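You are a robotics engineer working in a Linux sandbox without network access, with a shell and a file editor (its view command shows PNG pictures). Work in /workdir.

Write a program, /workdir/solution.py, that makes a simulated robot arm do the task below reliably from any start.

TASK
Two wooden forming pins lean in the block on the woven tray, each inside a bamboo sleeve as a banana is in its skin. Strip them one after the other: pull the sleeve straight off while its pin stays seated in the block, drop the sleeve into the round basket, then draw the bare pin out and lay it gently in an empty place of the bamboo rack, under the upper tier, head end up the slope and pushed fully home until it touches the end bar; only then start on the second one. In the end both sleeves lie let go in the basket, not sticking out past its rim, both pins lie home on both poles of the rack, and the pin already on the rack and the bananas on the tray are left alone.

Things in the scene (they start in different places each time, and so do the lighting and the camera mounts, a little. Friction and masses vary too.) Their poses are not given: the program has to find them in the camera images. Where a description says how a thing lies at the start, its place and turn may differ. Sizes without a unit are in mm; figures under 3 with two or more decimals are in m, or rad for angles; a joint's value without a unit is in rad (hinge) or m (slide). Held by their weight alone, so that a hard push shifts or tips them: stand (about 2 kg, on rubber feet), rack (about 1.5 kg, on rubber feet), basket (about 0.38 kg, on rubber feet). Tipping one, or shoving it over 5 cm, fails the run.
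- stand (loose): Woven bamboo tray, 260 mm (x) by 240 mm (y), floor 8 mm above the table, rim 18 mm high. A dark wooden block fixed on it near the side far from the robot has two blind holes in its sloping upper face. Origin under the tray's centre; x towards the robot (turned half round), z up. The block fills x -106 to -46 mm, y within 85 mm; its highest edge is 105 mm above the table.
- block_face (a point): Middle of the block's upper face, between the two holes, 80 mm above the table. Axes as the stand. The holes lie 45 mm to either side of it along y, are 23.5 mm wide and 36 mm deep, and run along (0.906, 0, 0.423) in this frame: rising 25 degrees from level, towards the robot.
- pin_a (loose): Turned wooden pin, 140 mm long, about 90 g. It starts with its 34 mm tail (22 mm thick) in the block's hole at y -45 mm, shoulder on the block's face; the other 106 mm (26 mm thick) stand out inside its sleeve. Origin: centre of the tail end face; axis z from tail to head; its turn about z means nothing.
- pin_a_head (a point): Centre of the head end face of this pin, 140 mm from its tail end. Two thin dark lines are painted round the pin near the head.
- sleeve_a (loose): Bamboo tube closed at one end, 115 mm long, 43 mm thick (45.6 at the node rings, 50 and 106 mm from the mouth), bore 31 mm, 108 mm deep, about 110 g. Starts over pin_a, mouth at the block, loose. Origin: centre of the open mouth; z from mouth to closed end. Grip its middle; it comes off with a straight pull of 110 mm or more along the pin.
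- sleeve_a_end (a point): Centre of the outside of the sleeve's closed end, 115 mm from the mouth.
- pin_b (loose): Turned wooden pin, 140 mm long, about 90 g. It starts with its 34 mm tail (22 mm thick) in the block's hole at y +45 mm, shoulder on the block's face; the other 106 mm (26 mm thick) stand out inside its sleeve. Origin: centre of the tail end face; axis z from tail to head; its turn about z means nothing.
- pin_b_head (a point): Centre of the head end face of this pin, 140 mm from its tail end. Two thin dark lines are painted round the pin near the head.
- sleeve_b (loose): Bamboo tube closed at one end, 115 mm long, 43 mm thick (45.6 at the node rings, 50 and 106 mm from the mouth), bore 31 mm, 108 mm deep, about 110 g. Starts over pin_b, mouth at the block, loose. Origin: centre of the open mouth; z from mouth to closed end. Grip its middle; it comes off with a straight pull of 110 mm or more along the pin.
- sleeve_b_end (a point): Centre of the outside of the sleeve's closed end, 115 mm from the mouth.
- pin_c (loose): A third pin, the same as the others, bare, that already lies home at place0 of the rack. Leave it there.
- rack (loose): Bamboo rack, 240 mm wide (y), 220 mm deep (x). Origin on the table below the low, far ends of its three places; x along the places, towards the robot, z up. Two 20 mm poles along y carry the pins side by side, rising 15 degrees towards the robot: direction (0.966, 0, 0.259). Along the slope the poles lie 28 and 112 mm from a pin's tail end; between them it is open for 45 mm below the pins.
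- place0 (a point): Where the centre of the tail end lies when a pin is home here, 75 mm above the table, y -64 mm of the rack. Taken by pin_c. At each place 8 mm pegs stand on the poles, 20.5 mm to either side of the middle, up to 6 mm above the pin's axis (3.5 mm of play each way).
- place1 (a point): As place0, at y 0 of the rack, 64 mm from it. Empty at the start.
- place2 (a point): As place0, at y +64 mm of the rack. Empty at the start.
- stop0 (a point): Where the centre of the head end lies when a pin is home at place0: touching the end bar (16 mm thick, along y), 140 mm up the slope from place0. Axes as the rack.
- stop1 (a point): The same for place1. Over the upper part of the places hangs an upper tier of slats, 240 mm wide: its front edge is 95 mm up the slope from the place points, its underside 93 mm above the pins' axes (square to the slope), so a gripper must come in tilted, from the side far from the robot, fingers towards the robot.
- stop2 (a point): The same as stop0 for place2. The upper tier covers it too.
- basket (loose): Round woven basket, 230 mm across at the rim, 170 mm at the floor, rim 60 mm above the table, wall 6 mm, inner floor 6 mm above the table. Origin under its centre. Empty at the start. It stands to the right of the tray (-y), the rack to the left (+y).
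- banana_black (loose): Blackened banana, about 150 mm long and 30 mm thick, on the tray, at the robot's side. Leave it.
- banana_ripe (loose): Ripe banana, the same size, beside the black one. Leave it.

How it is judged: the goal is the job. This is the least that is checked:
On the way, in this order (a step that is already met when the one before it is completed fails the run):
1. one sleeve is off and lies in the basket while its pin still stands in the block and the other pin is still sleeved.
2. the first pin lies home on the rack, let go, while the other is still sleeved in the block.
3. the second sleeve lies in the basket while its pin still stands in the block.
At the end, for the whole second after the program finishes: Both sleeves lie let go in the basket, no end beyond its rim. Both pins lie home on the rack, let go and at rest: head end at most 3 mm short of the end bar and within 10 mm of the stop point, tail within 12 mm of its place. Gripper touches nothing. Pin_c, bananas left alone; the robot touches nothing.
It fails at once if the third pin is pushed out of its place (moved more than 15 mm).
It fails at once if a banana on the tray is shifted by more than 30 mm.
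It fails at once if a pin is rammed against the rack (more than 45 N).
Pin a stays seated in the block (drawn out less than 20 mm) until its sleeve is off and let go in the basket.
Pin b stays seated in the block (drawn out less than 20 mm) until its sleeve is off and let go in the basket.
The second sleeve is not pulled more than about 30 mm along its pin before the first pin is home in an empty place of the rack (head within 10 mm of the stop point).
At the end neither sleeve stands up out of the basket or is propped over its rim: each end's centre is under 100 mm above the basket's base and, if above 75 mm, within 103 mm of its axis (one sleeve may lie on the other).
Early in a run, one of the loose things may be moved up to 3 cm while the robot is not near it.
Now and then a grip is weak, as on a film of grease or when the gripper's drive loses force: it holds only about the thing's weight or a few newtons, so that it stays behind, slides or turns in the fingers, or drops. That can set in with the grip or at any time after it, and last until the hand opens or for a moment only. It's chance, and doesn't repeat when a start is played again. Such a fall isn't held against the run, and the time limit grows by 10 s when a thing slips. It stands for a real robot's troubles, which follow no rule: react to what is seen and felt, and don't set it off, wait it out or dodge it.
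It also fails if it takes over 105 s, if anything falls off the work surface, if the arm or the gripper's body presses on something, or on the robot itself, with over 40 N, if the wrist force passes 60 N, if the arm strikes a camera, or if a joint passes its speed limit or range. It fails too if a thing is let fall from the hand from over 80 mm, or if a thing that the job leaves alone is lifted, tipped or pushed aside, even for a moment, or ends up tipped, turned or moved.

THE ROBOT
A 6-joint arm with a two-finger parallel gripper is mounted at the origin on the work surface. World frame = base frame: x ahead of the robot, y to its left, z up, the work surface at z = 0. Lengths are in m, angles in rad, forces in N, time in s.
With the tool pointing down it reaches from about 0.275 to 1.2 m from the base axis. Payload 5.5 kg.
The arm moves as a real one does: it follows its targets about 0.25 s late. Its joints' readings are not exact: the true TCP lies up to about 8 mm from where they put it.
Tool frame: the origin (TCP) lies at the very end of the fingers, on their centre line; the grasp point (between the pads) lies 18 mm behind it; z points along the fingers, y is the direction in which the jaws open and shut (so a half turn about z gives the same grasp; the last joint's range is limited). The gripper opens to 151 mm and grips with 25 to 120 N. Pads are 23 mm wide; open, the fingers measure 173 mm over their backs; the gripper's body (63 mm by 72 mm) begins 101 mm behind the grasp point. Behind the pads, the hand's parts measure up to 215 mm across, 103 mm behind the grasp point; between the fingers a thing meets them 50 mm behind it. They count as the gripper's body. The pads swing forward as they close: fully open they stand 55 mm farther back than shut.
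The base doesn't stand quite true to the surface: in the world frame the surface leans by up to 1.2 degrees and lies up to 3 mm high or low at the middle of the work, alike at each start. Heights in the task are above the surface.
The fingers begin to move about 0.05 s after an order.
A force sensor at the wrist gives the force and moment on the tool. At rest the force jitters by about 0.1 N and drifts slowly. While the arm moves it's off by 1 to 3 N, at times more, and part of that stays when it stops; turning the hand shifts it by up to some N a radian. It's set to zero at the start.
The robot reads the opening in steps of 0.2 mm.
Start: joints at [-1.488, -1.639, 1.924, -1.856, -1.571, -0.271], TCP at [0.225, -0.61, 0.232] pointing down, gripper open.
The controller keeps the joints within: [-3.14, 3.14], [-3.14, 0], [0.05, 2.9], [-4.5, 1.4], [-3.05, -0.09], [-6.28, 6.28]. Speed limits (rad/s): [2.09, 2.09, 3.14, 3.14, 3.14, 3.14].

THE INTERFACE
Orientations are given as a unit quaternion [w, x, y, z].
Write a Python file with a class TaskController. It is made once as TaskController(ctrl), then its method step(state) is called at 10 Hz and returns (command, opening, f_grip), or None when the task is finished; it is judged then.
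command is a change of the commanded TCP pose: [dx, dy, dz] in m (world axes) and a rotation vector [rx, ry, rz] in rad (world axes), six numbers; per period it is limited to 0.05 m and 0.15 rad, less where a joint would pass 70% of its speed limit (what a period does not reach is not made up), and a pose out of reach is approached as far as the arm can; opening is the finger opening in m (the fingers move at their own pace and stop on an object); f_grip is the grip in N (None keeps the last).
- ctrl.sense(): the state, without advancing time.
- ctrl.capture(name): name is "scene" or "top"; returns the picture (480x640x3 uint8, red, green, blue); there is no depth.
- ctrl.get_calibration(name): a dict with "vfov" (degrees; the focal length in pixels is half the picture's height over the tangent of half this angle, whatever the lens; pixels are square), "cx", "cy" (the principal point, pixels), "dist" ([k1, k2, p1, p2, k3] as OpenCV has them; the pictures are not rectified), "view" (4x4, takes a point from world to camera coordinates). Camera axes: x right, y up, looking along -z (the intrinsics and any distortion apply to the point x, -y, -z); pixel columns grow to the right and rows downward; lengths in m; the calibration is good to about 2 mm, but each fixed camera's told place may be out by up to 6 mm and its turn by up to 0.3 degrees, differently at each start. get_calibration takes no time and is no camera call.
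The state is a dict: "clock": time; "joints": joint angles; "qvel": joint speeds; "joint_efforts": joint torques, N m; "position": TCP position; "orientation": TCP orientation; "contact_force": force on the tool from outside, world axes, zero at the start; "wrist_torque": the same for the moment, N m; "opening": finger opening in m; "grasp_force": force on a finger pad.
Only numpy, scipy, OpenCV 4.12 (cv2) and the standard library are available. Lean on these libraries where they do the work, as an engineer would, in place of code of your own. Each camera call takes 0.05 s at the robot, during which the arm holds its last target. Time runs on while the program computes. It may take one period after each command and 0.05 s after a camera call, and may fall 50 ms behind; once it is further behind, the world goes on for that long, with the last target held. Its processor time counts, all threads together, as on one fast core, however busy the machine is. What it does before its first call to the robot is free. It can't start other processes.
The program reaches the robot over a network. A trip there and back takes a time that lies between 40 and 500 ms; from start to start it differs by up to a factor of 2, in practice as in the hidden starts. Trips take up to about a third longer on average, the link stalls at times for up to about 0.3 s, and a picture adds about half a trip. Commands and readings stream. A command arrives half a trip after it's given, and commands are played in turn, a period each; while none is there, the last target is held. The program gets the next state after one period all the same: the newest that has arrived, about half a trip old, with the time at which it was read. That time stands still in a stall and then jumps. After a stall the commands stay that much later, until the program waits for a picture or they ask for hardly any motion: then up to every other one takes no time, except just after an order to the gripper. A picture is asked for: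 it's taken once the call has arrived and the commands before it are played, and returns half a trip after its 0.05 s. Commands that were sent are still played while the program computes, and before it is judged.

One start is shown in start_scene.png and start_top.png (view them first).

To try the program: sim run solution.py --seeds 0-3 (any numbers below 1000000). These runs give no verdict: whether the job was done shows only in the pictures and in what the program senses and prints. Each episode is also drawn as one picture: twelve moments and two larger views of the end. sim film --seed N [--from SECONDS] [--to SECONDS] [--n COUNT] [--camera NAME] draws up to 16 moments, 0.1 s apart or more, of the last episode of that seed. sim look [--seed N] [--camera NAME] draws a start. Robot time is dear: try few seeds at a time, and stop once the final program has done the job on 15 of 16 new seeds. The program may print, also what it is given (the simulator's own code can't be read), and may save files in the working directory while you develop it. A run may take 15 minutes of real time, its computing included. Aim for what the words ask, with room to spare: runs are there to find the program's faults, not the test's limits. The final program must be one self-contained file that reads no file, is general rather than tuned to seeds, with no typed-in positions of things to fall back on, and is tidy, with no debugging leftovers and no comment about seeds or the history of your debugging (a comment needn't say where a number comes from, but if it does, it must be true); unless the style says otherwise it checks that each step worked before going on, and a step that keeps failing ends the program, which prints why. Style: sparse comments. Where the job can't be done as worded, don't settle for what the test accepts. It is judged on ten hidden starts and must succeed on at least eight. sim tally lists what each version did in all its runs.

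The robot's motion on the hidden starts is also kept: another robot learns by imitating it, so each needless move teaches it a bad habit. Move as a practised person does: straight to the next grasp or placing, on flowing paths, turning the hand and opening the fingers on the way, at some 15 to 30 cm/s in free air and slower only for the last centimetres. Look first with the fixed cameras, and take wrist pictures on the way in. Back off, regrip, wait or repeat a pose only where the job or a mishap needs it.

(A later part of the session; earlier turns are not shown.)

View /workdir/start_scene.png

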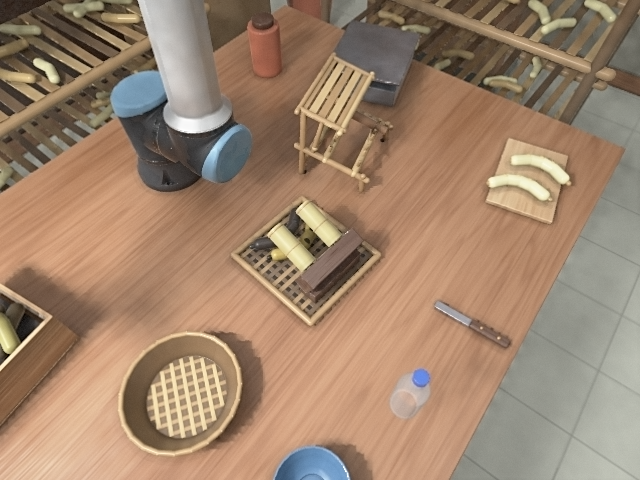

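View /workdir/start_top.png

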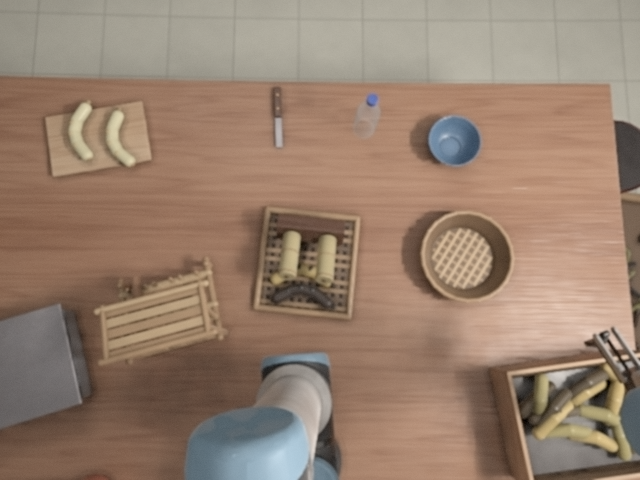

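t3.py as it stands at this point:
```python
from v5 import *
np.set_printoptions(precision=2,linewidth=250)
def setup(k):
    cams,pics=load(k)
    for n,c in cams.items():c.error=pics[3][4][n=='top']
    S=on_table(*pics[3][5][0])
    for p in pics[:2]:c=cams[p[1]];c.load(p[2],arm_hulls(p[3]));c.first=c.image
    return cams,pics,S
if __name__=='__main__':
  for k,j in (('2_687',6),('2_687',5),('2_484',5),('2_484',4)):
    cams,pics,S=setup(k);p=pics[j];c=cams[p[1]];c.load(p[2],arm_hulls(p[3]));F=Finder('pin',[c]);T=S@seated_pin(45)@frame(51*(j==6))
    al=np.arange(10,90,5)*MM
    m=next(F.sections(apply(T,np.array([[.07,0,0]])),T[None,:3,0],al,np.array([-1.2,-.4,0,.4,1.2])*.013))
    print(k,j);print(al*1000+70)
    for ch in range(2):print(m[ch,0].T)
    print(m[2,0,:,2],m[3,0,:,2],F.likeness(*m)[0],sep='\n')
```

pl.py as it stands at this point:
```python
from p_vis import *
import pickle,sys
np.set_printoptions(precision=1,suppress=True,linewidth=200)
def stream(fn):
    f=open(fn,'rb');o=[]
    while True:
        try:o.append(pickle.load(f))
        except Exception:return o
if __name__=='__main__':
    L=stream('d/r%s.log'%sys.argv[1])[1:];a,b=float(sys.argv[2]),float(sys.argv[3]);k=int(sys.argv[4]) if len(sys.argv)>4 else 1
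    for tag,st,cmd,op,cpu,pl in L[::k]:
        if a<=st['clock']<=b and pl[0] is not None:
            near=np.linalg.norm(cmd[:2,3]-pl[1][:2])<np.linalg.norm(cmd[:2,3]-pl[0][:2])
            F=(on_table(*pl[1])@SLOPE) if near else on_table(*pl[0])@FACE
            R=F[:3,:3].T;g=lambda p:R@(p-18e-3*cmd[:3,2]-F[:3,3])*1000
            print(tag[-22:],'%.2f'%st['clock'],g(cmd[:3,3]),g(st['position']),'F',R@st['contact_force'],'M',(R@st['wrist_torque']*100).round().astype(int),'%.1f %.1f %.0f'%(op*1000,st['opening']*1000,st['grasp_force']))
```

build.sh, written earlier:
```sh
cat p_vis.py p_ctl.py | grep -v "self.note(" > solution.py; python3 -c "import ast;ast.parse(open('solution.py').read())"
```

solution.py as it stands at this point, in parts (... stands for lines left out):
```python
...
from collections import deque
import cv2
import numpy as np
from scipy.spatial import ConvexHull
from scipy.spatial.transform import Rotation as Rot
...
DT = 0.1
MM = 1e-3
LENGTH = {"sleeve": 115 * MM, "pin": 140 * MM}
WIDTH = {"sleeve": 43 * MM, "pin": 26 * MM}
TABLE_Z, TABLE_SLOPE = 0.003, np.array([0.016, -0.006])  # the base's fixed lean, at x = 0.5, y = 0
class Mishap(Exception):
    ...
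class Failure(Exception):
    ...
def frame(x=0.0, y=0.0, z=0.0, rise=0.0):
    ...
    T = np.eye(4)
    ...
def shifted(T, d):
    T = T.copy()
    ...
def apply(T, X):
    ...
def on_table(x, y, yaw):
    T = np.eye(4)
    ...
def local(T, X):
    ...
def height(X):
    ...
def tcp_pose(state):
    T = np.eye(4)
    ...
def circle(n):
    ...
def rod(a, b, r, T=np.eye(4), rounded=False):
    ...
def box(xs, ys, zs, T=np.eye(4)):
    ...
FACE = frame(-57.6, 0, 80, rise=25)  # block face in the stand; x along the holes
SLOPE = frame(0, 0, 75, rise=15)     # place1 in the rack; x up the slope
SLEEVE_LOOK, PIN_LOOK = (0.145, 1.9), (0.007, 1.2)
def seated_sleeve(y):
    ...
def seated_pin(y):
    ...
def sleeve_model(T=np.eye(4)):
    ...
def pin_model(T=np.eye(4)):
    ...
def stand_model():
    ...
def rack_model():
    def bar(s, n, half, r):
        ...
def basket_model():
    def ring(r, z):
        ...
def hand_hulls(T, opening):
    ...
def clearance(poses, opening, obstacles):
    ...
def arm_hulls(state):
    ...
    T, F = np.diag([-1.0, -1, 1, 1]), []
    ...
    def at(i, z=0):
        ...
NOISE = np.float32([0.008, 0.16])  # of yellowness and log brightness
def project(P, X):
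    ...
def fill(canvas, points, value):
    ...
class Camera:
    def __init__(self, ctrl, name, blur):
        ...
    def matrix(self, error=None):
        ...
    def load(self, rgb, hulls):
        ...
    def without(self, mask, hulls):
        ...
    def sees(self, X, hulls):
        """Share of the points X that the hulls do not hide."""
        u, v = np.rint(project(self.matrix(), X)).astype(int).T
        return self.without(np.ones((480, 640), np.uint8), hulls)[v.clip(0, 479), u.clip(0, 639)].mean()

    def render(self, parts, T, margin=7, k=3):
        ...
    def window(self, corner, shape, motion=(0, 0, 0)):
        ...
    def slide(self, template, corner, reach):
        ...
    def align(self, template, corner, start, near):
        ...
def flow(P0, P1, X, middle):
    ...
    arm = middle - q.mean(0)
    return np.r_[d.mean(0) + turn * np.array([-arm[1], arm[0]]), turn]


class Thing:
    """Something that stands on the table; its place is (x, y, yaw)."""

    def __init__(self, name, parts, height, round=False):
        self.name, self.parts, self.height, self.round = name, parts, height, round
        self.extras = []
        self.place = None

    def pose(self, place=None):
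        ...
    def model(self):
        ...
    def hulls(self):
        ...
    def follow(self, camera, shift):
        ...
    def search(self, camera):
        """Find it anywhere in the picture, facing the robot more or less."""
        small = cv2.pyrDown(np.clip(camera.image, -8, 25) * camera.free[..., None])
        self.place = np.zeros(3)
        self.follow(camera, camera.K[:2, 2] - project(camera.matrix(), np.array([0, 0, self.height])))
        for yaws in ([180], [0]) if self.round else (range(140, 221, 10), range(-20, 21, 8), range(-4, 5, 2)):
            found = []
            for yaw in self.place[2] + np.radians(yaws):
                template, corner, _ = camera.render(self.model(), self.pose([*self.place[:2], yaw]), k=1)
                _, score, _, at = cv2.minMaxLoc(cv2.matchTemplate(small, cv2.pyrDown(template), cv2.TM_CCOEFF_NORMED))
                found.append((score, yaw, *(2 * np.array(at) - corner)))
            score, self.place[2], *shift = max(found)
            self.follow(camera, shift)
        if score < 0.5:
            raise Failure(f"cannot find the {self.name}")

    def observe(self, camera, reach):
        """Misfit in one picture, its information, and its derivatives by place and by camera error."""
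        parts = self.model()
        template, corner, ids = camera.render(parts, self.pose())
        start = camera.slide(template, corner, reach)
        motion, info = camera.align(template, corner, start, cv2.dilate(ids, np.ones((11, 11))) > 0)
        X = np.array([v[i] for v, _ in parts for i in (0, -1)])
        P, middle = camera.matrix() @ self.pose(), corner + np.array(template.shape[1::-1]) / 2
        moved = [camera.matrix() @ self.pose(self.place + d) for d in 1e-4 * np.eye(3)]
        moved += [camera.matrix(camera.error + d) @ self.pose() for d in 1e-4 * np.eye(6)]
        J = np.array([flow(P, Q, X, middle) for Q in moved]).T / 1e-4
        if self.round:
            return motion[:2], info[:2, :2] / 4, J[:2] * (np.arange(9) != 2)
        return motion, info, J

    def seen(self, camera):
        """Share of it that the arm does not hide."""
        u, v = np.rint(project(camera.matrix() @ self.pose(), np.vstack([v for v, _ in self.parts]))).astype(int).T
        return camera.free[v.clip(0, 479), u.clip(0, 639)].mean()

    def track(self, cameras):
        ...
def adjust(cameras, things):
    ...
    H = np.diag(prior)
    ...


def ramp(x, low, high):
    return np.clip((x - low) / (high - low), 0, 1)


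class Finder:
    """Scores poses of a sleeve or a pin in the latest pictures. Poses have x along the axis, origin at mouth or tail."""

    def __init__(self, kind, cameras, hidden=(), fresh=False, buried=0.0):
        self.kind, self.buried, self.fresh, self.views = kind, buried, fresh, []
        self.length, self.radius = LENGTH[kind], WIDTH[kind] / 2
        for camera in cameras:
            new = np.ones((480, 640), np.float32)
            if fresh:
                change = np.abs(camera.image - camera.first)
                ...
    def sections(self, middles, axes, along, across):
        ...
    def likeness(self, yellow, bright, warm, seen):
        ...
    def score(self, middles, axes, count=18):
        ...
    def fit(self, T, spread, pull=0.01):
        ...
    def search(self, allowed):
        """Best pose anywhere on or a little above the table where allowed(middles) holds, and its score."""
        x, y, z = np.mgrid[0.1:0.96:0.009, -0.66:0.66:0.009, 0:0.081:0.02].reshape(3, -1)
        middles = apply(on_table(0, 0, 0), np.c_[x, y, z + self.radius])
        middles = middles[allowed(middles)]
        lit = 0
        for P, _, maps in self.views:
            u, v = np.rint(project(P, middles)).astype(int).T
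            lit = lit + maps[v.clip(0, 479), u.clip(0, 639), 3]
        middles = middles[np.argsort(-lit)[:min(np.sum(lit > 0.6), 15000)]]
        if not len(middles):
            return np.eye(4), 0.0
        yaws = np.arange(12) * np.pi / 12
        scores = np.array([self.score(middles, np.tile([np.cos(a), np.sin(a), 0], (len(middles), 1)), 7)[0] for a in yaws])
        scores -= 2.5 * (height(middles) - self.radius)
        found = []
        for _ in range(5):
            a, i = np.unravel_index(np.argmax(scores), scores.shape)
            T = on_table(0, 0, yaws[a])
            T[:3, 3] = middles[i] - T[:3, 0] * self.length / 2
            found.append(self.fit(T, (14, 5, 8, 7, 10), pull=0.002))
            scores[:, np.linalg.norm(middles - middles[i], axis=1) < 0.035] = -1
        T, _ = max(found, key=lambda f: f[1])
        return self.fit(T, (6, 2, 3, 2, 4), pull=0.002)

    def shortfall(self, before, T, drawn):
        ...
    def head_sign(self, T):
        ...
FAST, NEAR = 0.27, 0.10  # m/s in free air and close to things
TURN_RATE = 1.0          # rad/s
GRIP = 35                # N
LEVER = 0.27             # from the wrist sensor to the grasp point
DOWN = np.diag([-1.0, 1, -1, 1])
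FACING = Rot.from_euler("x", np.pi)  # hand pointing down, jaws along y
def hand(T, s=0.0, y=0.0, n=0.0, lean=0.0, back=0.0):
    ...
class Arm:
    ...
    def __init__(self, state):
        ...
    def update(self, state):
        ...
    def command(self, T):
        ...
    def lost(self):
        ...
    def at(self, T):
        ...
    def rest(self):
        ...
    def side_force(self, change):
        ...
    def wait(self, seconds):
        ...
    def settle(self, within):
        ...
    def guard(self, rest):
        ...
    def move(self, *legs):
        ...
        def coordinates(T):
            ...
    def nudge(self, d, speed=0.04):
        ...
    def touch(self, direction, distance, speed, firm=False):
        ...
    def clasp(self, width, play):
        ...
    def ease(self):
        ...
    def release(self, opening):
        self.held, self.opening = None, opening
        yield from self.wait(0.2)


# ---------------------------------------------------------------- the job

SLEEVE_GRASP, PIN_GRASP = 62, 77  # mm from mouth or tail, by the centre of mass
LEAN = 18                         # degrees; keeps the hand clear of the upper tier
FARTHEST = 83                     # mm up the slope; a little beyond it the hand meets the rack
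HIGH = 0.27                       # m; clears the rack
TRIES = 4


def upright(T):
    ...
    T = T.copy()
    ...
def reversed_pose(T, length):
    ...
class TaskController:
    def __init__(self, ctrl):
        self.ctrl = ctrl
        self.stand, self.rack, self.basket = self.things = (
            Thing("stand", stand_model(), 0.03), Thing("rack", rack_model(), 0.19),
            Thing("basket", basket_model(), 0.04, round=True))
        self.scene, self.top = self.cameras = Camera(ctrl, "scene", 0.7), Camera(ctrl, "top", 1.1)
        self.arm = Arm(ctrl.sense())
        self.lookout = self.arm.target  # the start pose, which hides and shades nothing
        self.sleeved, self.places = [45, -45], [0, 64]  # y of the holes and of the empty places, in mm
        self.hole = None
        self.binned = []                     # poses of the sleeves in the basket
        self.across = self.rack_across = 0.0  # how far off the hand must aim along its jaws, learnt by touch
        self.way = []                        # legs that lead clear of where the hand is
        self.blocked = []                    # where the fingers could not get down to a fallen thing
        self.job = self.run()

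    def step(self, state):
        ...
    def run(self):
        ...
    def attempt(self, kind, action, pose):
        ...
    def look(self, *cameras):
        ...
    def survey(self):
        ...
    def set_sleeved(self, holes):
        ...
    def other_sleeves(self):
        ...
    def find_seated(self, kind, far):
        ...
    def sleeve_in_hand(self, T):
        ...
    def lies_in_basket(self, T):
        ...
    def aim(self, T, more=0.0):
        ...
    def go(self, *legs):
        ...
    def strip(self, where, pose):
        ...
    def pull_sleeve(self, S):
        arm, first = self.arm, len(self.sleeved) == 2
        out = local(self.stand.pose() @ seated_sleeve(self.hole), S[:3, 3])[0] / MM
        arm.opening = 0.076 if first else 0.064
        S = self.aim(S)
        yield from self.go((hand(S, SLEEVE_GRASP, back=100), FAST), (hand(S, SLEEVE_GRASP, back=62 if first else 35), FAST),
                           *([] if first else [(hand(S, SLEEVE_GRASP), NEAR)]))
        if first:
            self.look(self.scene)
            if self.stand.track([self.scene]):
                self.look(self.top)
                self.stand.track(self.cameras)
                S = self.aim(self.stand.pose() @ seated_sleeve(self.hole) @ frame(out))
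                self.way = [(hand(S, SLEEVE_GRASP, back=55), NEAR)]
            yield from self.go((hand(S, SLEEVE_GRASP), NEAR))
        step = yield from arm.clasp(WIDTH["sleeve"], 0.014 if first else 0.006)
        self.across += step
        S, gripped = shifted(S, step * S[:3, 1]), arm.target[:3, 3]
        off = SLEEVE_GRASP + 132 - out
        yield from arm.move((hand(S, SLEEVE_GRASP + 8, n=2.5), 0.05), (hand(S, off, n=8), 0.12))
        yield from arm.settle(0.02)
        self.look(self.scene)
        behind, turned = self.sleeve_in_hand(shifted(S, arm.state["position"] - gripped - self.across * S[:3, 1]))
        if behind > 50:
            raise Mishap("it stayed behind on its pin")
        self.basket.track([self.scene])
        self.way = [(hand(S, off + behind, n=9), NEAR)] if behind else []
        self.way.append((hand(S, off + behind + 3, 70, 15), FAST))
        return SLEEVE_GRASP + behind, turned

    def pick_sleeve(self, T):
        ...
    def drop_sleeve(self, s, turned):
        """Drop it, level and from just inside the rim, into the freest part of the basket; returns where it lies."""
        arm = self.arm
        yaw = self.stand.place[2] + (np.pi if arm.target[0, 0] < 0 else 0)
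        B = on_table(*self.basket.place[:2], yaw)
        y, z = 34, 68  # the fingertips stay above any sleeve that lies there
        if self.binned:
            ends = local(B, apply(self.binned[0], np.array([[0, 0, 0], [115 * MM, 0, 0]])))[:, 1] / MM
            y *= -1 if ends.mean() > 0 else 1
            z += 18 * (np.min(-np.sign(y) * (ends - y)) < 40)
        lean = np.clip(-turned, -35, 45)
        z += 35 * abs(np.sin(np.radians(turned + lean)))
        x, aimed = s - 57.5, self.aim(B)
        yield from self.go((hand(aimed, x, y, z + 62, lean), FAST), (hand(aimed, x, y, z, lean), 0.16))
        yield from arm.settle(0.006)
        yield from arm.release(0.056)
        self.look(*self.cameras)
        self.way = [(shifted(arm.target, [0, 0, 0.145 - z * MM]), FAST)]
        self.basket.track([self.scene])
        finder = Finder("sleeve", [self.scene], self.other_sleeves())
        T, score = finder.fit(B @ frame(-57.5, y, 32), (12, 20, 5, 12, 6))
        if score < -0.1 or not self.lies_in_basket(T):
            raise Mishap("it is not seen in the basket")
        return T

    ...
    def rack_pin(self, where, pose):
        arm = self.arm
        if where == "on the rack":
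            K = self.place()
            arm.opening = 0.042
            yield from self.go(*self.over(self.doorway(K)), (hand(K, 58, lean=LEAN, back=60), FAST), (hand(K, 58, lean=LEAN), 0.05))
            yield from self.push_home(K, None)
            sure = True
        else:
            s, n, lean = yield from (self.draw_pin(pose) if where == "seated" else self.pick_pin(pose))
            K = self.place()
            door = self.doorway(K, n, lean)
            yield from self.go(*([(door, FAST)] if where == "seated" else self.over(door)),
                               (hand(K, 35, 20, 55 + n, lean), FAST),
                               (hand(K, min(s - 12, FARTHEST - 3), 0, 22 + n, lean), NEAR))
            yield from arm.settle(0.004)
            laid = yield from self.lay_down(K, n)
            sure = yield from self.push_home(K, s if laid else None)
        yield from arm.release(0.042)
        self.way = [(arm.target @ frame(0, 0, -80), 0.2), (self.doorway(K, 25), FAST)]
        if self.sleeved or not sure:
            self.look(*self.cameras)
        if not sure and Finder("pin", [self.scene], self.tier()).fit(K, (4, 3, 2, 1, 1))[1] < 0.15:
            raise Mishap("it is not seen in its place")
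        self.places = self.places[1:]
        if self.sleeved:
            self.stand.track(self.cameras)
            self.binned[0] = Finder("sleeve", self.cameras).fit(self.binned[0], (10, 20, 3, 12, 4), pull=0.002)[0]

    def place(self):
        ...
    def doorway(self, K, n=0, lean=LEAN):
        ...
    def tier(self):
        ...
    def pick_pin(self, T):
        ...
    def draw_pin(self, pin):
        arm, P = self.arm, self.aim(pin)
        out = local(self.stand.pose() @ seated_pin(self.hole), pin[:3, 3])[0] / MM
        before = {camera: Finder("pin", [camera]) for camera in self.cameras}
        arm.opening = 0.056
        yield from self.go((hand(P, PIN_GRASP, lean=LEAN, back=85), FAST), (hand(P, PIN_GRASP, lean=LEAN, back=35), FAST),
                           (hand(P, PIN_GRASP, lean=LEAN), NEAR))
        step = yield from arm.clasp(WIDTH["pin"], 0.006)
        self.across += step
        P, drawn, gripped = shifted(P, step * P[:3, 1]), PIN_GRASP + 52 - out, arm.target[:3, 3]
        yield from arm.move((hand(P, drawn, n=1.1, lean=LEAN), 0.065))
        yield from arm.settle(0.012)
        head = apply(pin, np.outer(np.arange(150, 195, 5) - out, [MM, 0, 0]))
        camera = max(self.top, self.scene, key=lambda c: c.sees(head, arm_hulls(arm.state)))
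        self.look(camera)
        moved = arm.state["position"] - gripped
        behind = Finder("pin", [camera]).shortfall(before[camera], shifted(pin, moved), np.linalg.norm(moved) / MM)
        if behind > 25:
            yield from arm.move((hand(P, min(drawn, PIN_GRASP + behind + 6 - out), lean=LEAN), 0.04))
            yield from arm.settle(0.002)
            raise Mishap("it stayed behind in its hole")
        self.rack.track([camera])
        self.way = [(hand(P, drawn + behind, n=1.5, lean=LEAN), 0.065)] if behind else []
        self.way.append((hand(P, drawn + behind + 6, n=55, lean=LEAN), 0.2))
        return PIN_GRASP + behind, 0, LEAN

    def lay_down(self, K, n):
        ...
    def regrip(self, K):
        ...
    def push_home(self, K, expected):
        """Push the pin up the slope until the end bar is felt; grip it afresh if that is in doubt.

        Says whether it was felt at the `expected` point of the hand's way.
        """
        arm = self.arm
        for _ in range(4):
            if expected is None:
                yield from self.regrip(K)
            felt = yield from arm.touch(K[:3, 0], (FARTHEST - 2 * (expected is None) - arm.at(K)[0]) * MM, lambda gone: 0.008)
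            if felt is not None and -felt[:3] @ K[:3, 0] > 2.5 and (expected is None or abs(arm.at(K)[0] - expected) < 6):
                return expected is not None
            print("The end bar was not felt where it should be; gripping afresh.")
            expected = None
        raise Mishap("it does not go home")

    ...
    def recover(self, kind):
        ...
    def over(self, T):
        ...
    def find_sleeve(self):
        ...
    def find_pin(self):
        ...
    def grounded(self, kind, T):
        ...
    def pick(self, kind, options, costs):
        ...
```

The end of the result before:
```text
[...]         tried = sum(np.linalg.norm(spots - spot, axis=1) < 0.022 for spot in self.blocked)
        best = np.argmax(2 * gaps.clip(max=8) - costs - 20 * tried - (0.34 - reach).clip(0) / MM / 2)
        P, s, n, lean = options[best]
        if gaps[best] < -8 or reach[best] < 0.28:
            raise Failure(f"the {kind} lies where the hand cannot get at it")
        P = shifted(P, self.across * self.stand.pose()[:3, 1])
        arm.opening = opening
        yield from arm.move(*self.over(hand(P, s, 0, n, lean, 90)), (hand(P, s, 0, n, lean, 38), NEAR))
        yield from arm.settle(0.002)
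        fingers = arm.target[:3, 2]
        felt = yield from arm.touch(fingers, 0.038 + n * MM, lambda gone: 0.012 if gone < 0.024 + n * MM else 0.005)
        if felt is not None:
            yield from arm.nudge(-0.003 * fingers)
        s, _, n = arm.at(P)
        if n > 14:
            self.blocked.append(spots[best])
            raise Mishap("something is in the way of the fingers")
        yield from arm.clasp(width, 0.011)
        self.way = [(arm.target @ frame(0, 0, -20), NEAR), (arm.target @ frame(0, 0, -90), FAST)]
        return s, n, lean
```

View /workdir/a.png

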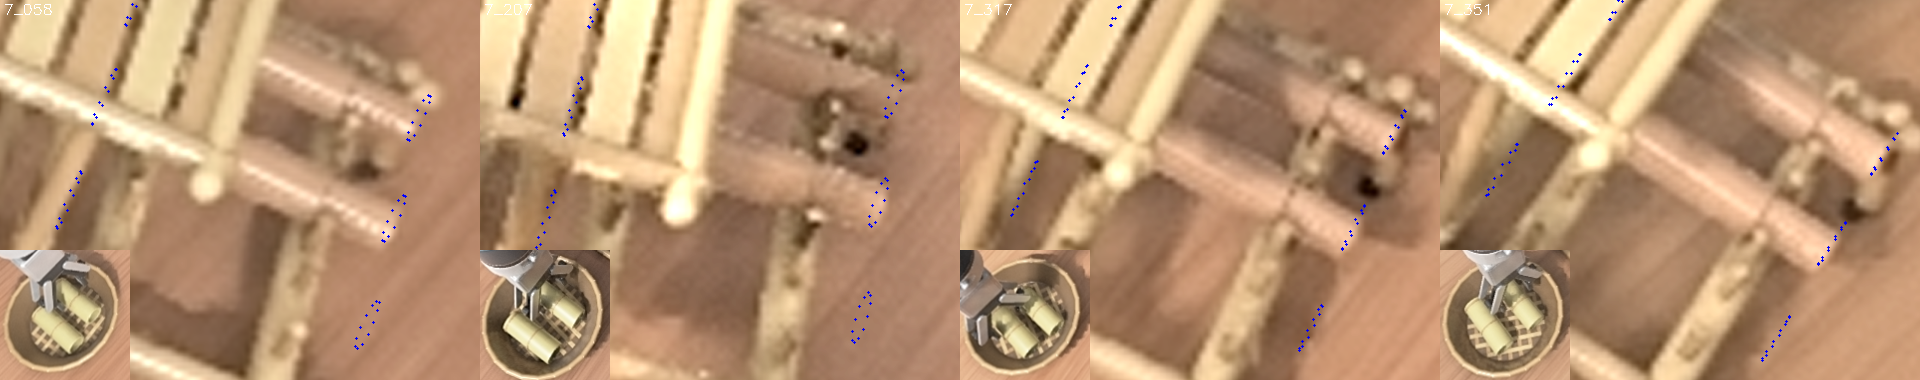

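```bash
cd /workdir; python3 - <<'E'
def rep(a,b,n=1):
    global s
    assert s.count(a)==n,(a,s.count(a))
    s=s.replace(a,b)
s=open('p_ctl.py').read()
rep('''        yield from arm.move((hand(P, drawn, n=1.1, lean=LEAN), 0.065))
        yield from arm.settle(0.012)
        head = apply(pin, np.outer(np.arange(150, 195, 5) - out, [MM, 0, 0]))
        camera = max(self.top, self.scene, key=lambda c: c.sees(head, arm_hulls(arm.state)))
        self.look(camera)
''','''        draw = hand(P, drawn, n=1.1, lean=LEAN), 0.065
        head, hulls = apply(pin, np.outer(np.arange(100, 141, 5), [MM, 0, 0])), arm_hulls(arm.state)
        camera = max(self.top, self.scene, key=lambda c: c.sees(head, hulls))
        if camera.sees(head, hulls) < 0.5:  # unseen, it is drawn so far that it is clear of the hole even if it slides
            self.way = [draw, (hand(P, drawn + 55, n=2.3, lean=LEAN), 0.15), (hand(P, drawn + 60, n=55, lean=LEAN), 0.2)]
            return PIN_GRASP, 0, LEAN
        yield from arm.move(draw)
        yield from arm.settle(0.012)
        self.look(camera)
''')
rep("# mm from mouth or tail, by the centre of mass","# mm from mouth or tail, near the centre of mass")
rep("Drop it, level and from just inside the rim, into","Drop it, level and from about the rim's height, into")
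rep('''        self.lookout = self.arm.target  # the start pose, which hides and shades nothing
        self.sleeved, self.places = [45, -45], [0, 64]  # y of the holes and of the empty places, in mm
        self.hole = None
        self.binned = []                     # poses of the sleeves in the basket
        self.across = self.rack_across = 0.0  # how far off the hand must aim along its jaws, learnt by touch
        self.way = []                        # legs that lead clear of where the hand is
        self.blocked = []                    # where the fingers could not get down to a fallen thing
''','''        self.lookout = self.arm.target                  # where the first pictures are taken
        self.sleeved, self.places = [45, -45], [0, 64]  # y of the holes and of the empty places, in mm
        self.hole = None
        self.binned = []                                # poses of the sleeves in the basket
        self.across = self.rack_across = 0.0            # aiming error along the jaws, learnt by touch
        self.way = []                                   # legs with which the next move begins
        self.blocked = []                               # where the fingers could not get down
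''')
rep("round=True","is_round=True")
rep('''        yield from self.go((hand(S, SLEEVE_GRASP, back=100), FAST), (hand(S, SLEEVE_GRASP, back=62 if first else 35), FAST),
                           *([] if first else [(hand(S, SLEEVE_GRASP), NEAR)]))
        if first:
            self.look''','''        self.way += [(hand(S, SLEEVE_GRASP, back=back), FAST) for back in (100, 62 if first else 35)]
        if first:  # the stand may have been moved since the survey
            yield from self.go()
            self.look''')
rep("            yield from self.go((hand(S, SLEEVE_GRASP), NEAR))","        yield from self.go((hand(S, SLEEVE_GRASP), NEAR))")
rep('''        arm = self.arm
        yaw = self''','''        arm = self.arm
        yaw = self''')
rep("            felt = yield from arm.touch(K[:3, 0], (FARTHEST - 2 * (expected is None) - arm.at(K)[0]) * MM, lambda gone: 0.008)","            room = FARTHEST - 2 * (expected is None) - arm.at(K)[0]\n            felt = yield from arm.touch(K[:3, 0], room * MM, lambda gone: 0.008)")
open('p_ctl.py','w').write(s)
s=open('p_vis.py').read()
rep("round=False","is_round=False");rep("self.round = name, parts, height, round","self.is_round = name, parts, height, is_round");rep("if self.round","if self.is_round",2)
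rep('''        u, v = np.rint(project(self.matrix(), X)).astype(int).T
        return self.without(np.ones((480, 640), np.uint8), hulls)[v.clip(0, 479), u.clip(0, 639)].mean()''','''        return at_points(self.without(np.ones((480, 640), np.uint8), hulls), self.matrix(), X).mean()''')
rep('''        u, v = np.rint(project(camera.matrix() @ self.pose(), np.vstack([v for v, _ in self.parts]))).astype(int).T
        return camera.free[v.clip(0, 479), u.clip(0, 639)].mean()''','''        return at_points(camera.free, camera.matrix() @ self.pose(), np.vstack([v for v, _ in self.parts])).mean()''')
rep('''        lit = 0
        for P, _, maps in self.views:
            u, v = np.rint(project(P, middles)).astype(int).T
            lit = lit + maps[v.clip(0, 479), u.clip(0, 639), 3]
''','''        lit = sum(at_points(maps[..., 3], P, middles) for P, _, maps in self.views)
''')
rep('''def fill(''','''def at_points(image, P, X):
    u, v = np.rint(project(P, X)).astype(int).T
    return image[v.clip(0, 479), u.clip(0, 639)]


def fill(''')
rep('''origin at mouth or tail."""''','''origin at mouth or tail.

    With `fresh`, only what has changed since the first pictures counts. `buried` is a length at the tail to ignore.
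    """''')
open('p_vis.py','w').write(s)
E
sh build.sh; wc solution.py; awk 'length>130' solution.py; sed -n '1,/- the job/p' solution.py | sed -n '150,420p' | head -0; sim run solution.py --seeds 100-107
```

```text
 1122  7059 55122 solution.py
            yield from self.go(*self.over(self.doorway(K)), (hand(K, 58, lean=LEAN, back=60), FAST), (hand(K, 58, lean=LEAN), 0.05))
seed 100: ran (57.05 s, 3.05 s of it while the program computed)
  peaks (forces smoothed over 0.04 s; joint_speed as a share of its limit): {'wrist_N': 11.56, 'joint_speed': 0.28}
  printed:
    Done: both sleeves are in the basket and both pins are home.
seed 101: ran (60.65 s, 3.42 s of it while the program computed)
  peaks (forces smoothed over 0.04 s; joint_speed as a share of its limit): {'wrist_N': 11.71, 'joint_speed': 0.29}
  printed:
    43.9 s, pin: it slipped out of the fingers
    The pin is found: seated.
    Done: both sleeves are in the basket and both pins are home.
seed 102: ran (58.54 s, 3.0 s of it while the program computed)
  peaks (forces smoothed over 0.04 s; joint_speed as a share of its limit): {'wrist_N': 11.8, 'joint_speed': 0.28}
  printed:
    Done: both sleeves are in the basket and both pins are home.
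seed 103: ran (53.61 s, 2.23 s of it while the program computed)
  peaks (forces smoothed over 0.04 s; joint_speed as a share of its limit): {'wrist_N': 9.99, 'joint_speed': 0.28}
  printed:
    Done: both sleeves are in the basket and both pins are home.
seed 104: ran (67.41 s, 1.65 s of it while the program computed)
  peaks (forces smoothed over 0.04 s; joint_speed as a share of its limit): {'wrist_N': 7.56, 'joint_speed': 0.29}
  printed:
    19.3 s, pin: it stayed behind in its hole
    The pin is found: seated.
    26.0 s, pin: it stayed behind in its hole
    The pin is found: seated.
    Done: both sleeves are in the basket and both pins are home.
seed 105: ran (63.52 s, 2.03 s of it while the program computed)
  peaks (forces smoothed over 0.04 s; joint_speed as a share of its limit): {'wrist_N': 8.81, 'joint_speed': 0.27}
  printed:
    20.9 s, pin: it stayed behind in its hole
    The pin is found: seated.
    Done: both sleeves are in the basket and both pins are home.
seed 106: ran (54.91 s, 1.72 s of it while the program computed)
  peaks (forces smoothed over 0.04 s; joint_speed as a share of its limit): {'wrist_N': 8.91, 'joint_speed': 0.27}
  printed:
    Done: both sleeves are in the basket and both pins are home.
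seed 107: ran (69.43 s, 2.03 s of it while the program computed)
  peaks (forces smoothed over 0.04 s; joint_speed as a share of its limit): {'wrist_N': 11.93, 'joint_speed': 0.42}
  printed:
    20.0 s, pin: it slipped out of the fingers
    The pin is found: seated.
    Done: both sleeves are in the basket and both pins are home.
seed 100 drawn, picture: /workdir/pics/film_54_100.png
seed 101 drawn, picture: /workdir/pics/film_54_101.png
seed 102 drawn, picture: /workdir/pics/film_54_102.png
seed 103 drawn, picture: /workdir/pics/film_54_103.png
seed 104 drawn, picture: /workdir/pics/film_54_104.png
seed 105 drawn, picture: /workdir/pics/film_54_105.png
seed 106 drawn, picture: /workdir/pics/film_54_106.png
seed 107 drawn, picture: /workdir/pics/film_54_107.png
8 run
```

```bash
cd /workdir; cat > ends.py <<'E'
import cv2,numpy as np,glob,sys
t=[]
for s in range(int(sys.argv[1]),int(sys.argv[2])+1):
    im=cv2.imread(sorted(glob.glob('pics/film_*_%d.png'%s))[-1]);e=im[675:,600:]
    a=cv2.resize(e[70:220,275:425],None,fx=3.2,fy=3.2,interpolation=cv2.INTER_CUBIC);b=cv2.resize(im[675+120:675+340,200:540],(480,310))
    z=np.vstack([a,b]);cv2.putText(z,str(s),(3,18),0,.7,(255,255,255),2);t.append(z)
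cv2.imwrite('a.png',np.vstack([np.hstack(t[i:i+4]) for i in range(0,len(t),4)]))
E
python3 ends.py 100 107; sim film --seed 104 --from 17.5 --to 33 --n 16 --camera top; sim tally | tail -3
```

View /workdir/a.png

```text
picture: /workdir/pics/part_3_104.png
version 10, dev.py: 4 runs, on seeds 15-18; peak wrist force 62 N, highest fall 82 mm, largest shift of a thing to be left alone 4 mm
version 11, dev.py: 4 runs, on seeds 20-23; peak wrist force 15 N, highest fall 30 mm, largest shift of a thing to be left alone 2 mm
version 12, solution.py as it stands: 8 runs, on seeds 100-107; peak wrist force 12 N, highest fall 30 mm, largest shift of a thing to be left alone 3 mm
```

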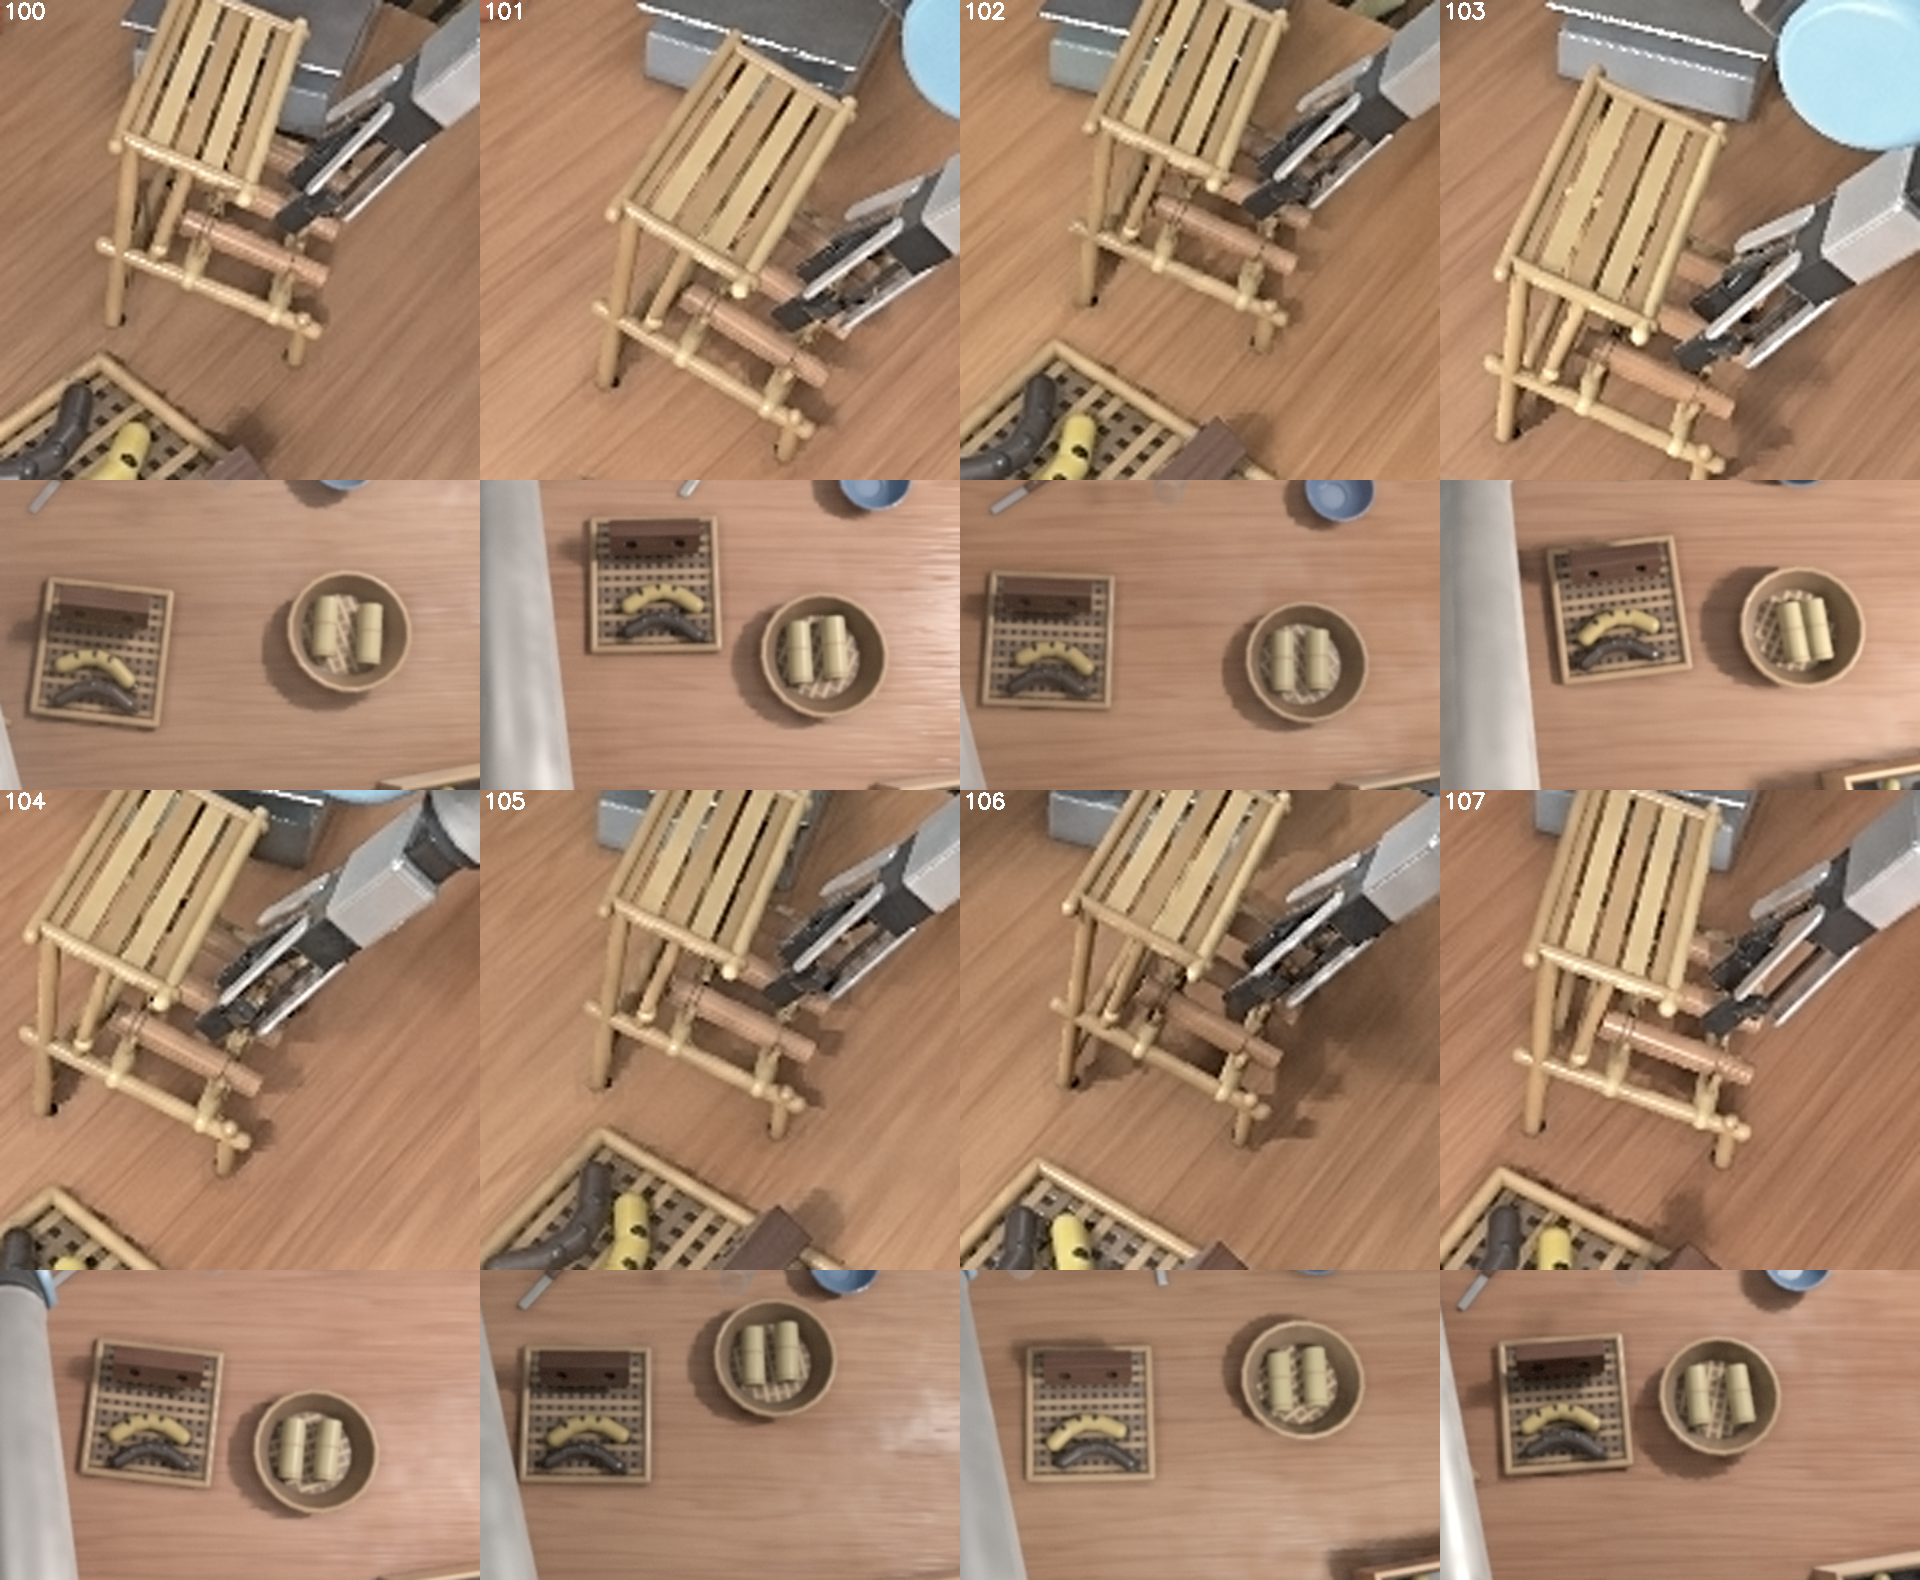

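```bash
cd /workdir; cat > t9.py <<'E'
from t3 import *
for k in ('7_058','7_207','7_317','7_351'):
    cams,pics,S=setup(k);c=cams['top'];tops=[p for p in pics if p[1]=='top'];K=on_table(*pics[3][5][1])@SLOPE
    g=lambda p:np.log(cv2.cvtColor(cv2.remap(p[2],*c.maps,1),cv2.COLOR_RGB2GRAY).astype(np.float32)+4)
    A=g(tops[0]);b=[p for p in tops if 'drop_sleeve' in p[0] or p[3]['position'][1]<-.2][-1];B=g(b);o=[]
    for X,r in ((apply(K,np.array([.16,0,.1])),35),(apply(K,np.array([0,-.064,0])),7),(apply(S,np.array([.09,0,.03])),14),(apply(S,np.array([-.1,0,.05])),30)):
        u,v=project(c.matrix(),X).astype(int);W=np.eye(2,3,dtype=np.float32);W[:,2]=u-r,v-r
        try:o.append((cv2.findTransformECC(A[v-r:v+r,u-r:u+r],B,W,cv2.MOTION_TRANSLATION,(3,50,1e-5),None,1)[1][:,2]-(u-r,v-r))*2.4)
        except Exception:o.append(None)
    print(k,round(b[3]['clock']),*o)
E
python3 t9.py; python3 pl.py 7_351 27.7 30.6 1 | cut -c10-
```

View /workdir/pics/part_3_104.png

```text
7_058 39 [0.36 1.44] [0.49 0.42] [-0.05  0.7 ] [-2.89  4.13]
7_207 37 [2.46 0.53] [ -2.92 -15.7 ] [ 0.14 -0.27] [-1.6   3.32]
7_317 38 [0.67 1.19] [-1.22  3.19] [0.57 1.5 ] [-1.57  1.67]
7_351 39 [0.54 1.12] [-0.24  1.  ] [ 0.25 -0.18] [-3.49  2.32]
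sh_home/touch 27.73 [77.8 -0.2 -0.8] [73.5 -0.2 -0.8] F [ 6.4 -6.9 -2.6] M [  4 192  28] 25.2 25.2 12
sh_home/touch 27.83 [78.6 -0.2 -0.8] [74.3 -0.2 -0.8] F [ 6.4 -6.6 -2.5] M [  4 192  28] 25.2 25.2 12
sh_home/touch 27.93 [79.4 -0.2 -0.8] [75.1 -0.2 -0.8] F [ 6.3 -6.4 -2.7] M [  4 192  28] 25.2 25.2 12
sh_home/touch 28.03 [80.2 -0.2 -0.8] [75.9 -0.2 -0.8] F [ 6.4 -6.3 -2.9] M [  3 192  28] 25.2 25.2 12
sh_home/touch 28.12 [81.  -0.2 -0.8] [76.7 -0.2 -0.8] F [ 6.2 -6.8 -3. ] M [  5 191  26] 25.2 25.2 12
sh_home/touch 28.23 [75.8 -0.2 -0.8] [77.5 -0.2 -0.8] F [ 4.7 -6.6 -3.1] M [  4 251  26] 25.2 25.2 12
sh_home/touch 28.33 [77.3 -0.2 -0.8] [77.8 -0.2 -0.6] F [-0.3 -6.6 -3. ] M [  3 428  26] 25.2 25.2 13
sh_home/touch 28.43 [77.3 -0.2 -0.8] [78.1 -0.2 -0.5] F [-1.7 -6.4 -3.6] M [  2 479  26] 25.2 25.2 13
sh_home/touch 28.53 [77.3 -0.2 -0.8] [78.8 -0.2 -0.5] F [-0.4 -6.6 -3.9] M [  4 457  25] 25.2 25.2 13
/release/wait 28.63 [77.3 -0.2 -0.8] [78.4 -0.1 -0.6] F [ 6.2 -6.8 -2.9] M [  4 198  27] 42.0 25.2 12
/release/wait 28.73 [77.3 -0.2 -0.8] [77.9 -0.2 -0.8] F [ 6.  -6.7 -2.7] M [  4 193  26] 42.0 25.2 12
leeve/go/move 28.83 [76.1 -0.2  3.1] [77.6 -0.2 -0.8] F [ 6.3 -6.5 -2.8] M [  5 192  29] 64.0 25.2 12
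leeve/go/move 29.67 [73.  -0.2 12.6] [77.3 -0.2 -0.8] F [ 6.8 -6.9 -2.2] M [  4 174  28] 64.0 42.1 0
leeve/go/move 29.76 [68.1 -0.2 27.8] [77.3 -0.2 -0.8] F [ 6.6 -6.6 -2.1] M [  3 174  28] 64.0 42.1 0
leeve/go/move 29.87 [61.9 -0.2 46.8] [77.3 -0.2 -0.4] F [ 7.1 -6.5 -2.2] M [  4 174  29] 64.0 53.5 0
leeve/go/move 29.97 [55.8  5.  63.2] [76.7 -0.2  1.6] F [ 7.3 -6.3 -2.6] M [  5 175  29] 64.0 63.9 0
leeve/go/move 30.07 [49.8 17.8 75.8] [74.9 -0.2  7.1] F [ 6.6 -6.5 -3. ] M [  3 174  28] 64.0 63.9 0
leeve/go/move 30.17 [44.  38.3 84.4] [71.7 -0.2 16.6] F [ 7.1 -7.1 -2.6] M [  5 173  28] 64.0 63.9 0
leeve/go/move 30.27 [38.2 64.  90.4] [67.2  0.1 29.8] F [ 6.4 -7.5 -1.8] M [ -1 174  27] 64.0 63.9 0
leeve/go/move 30.35 [32.5 89.7 96.5] [62.8  1.7 41.9] F [ 6.3 -7.2 -1.8] M [ -9 173  24] 64.0 63.9 0
leeve/go/move 30.46 [ 26.7 115.4 102.5] [57.   7.5 56.7] F [ 6.5 -8.6 -1.2] M [-15 171  22] 64.0 63.9 0
leeve/go/move 30.57 [ 20.9 141.1 108.5] [50.9 20.  69.5] F [ 7.2 -8.4 -2.2] M [-13 170  23] 64.0 63.9 0
```

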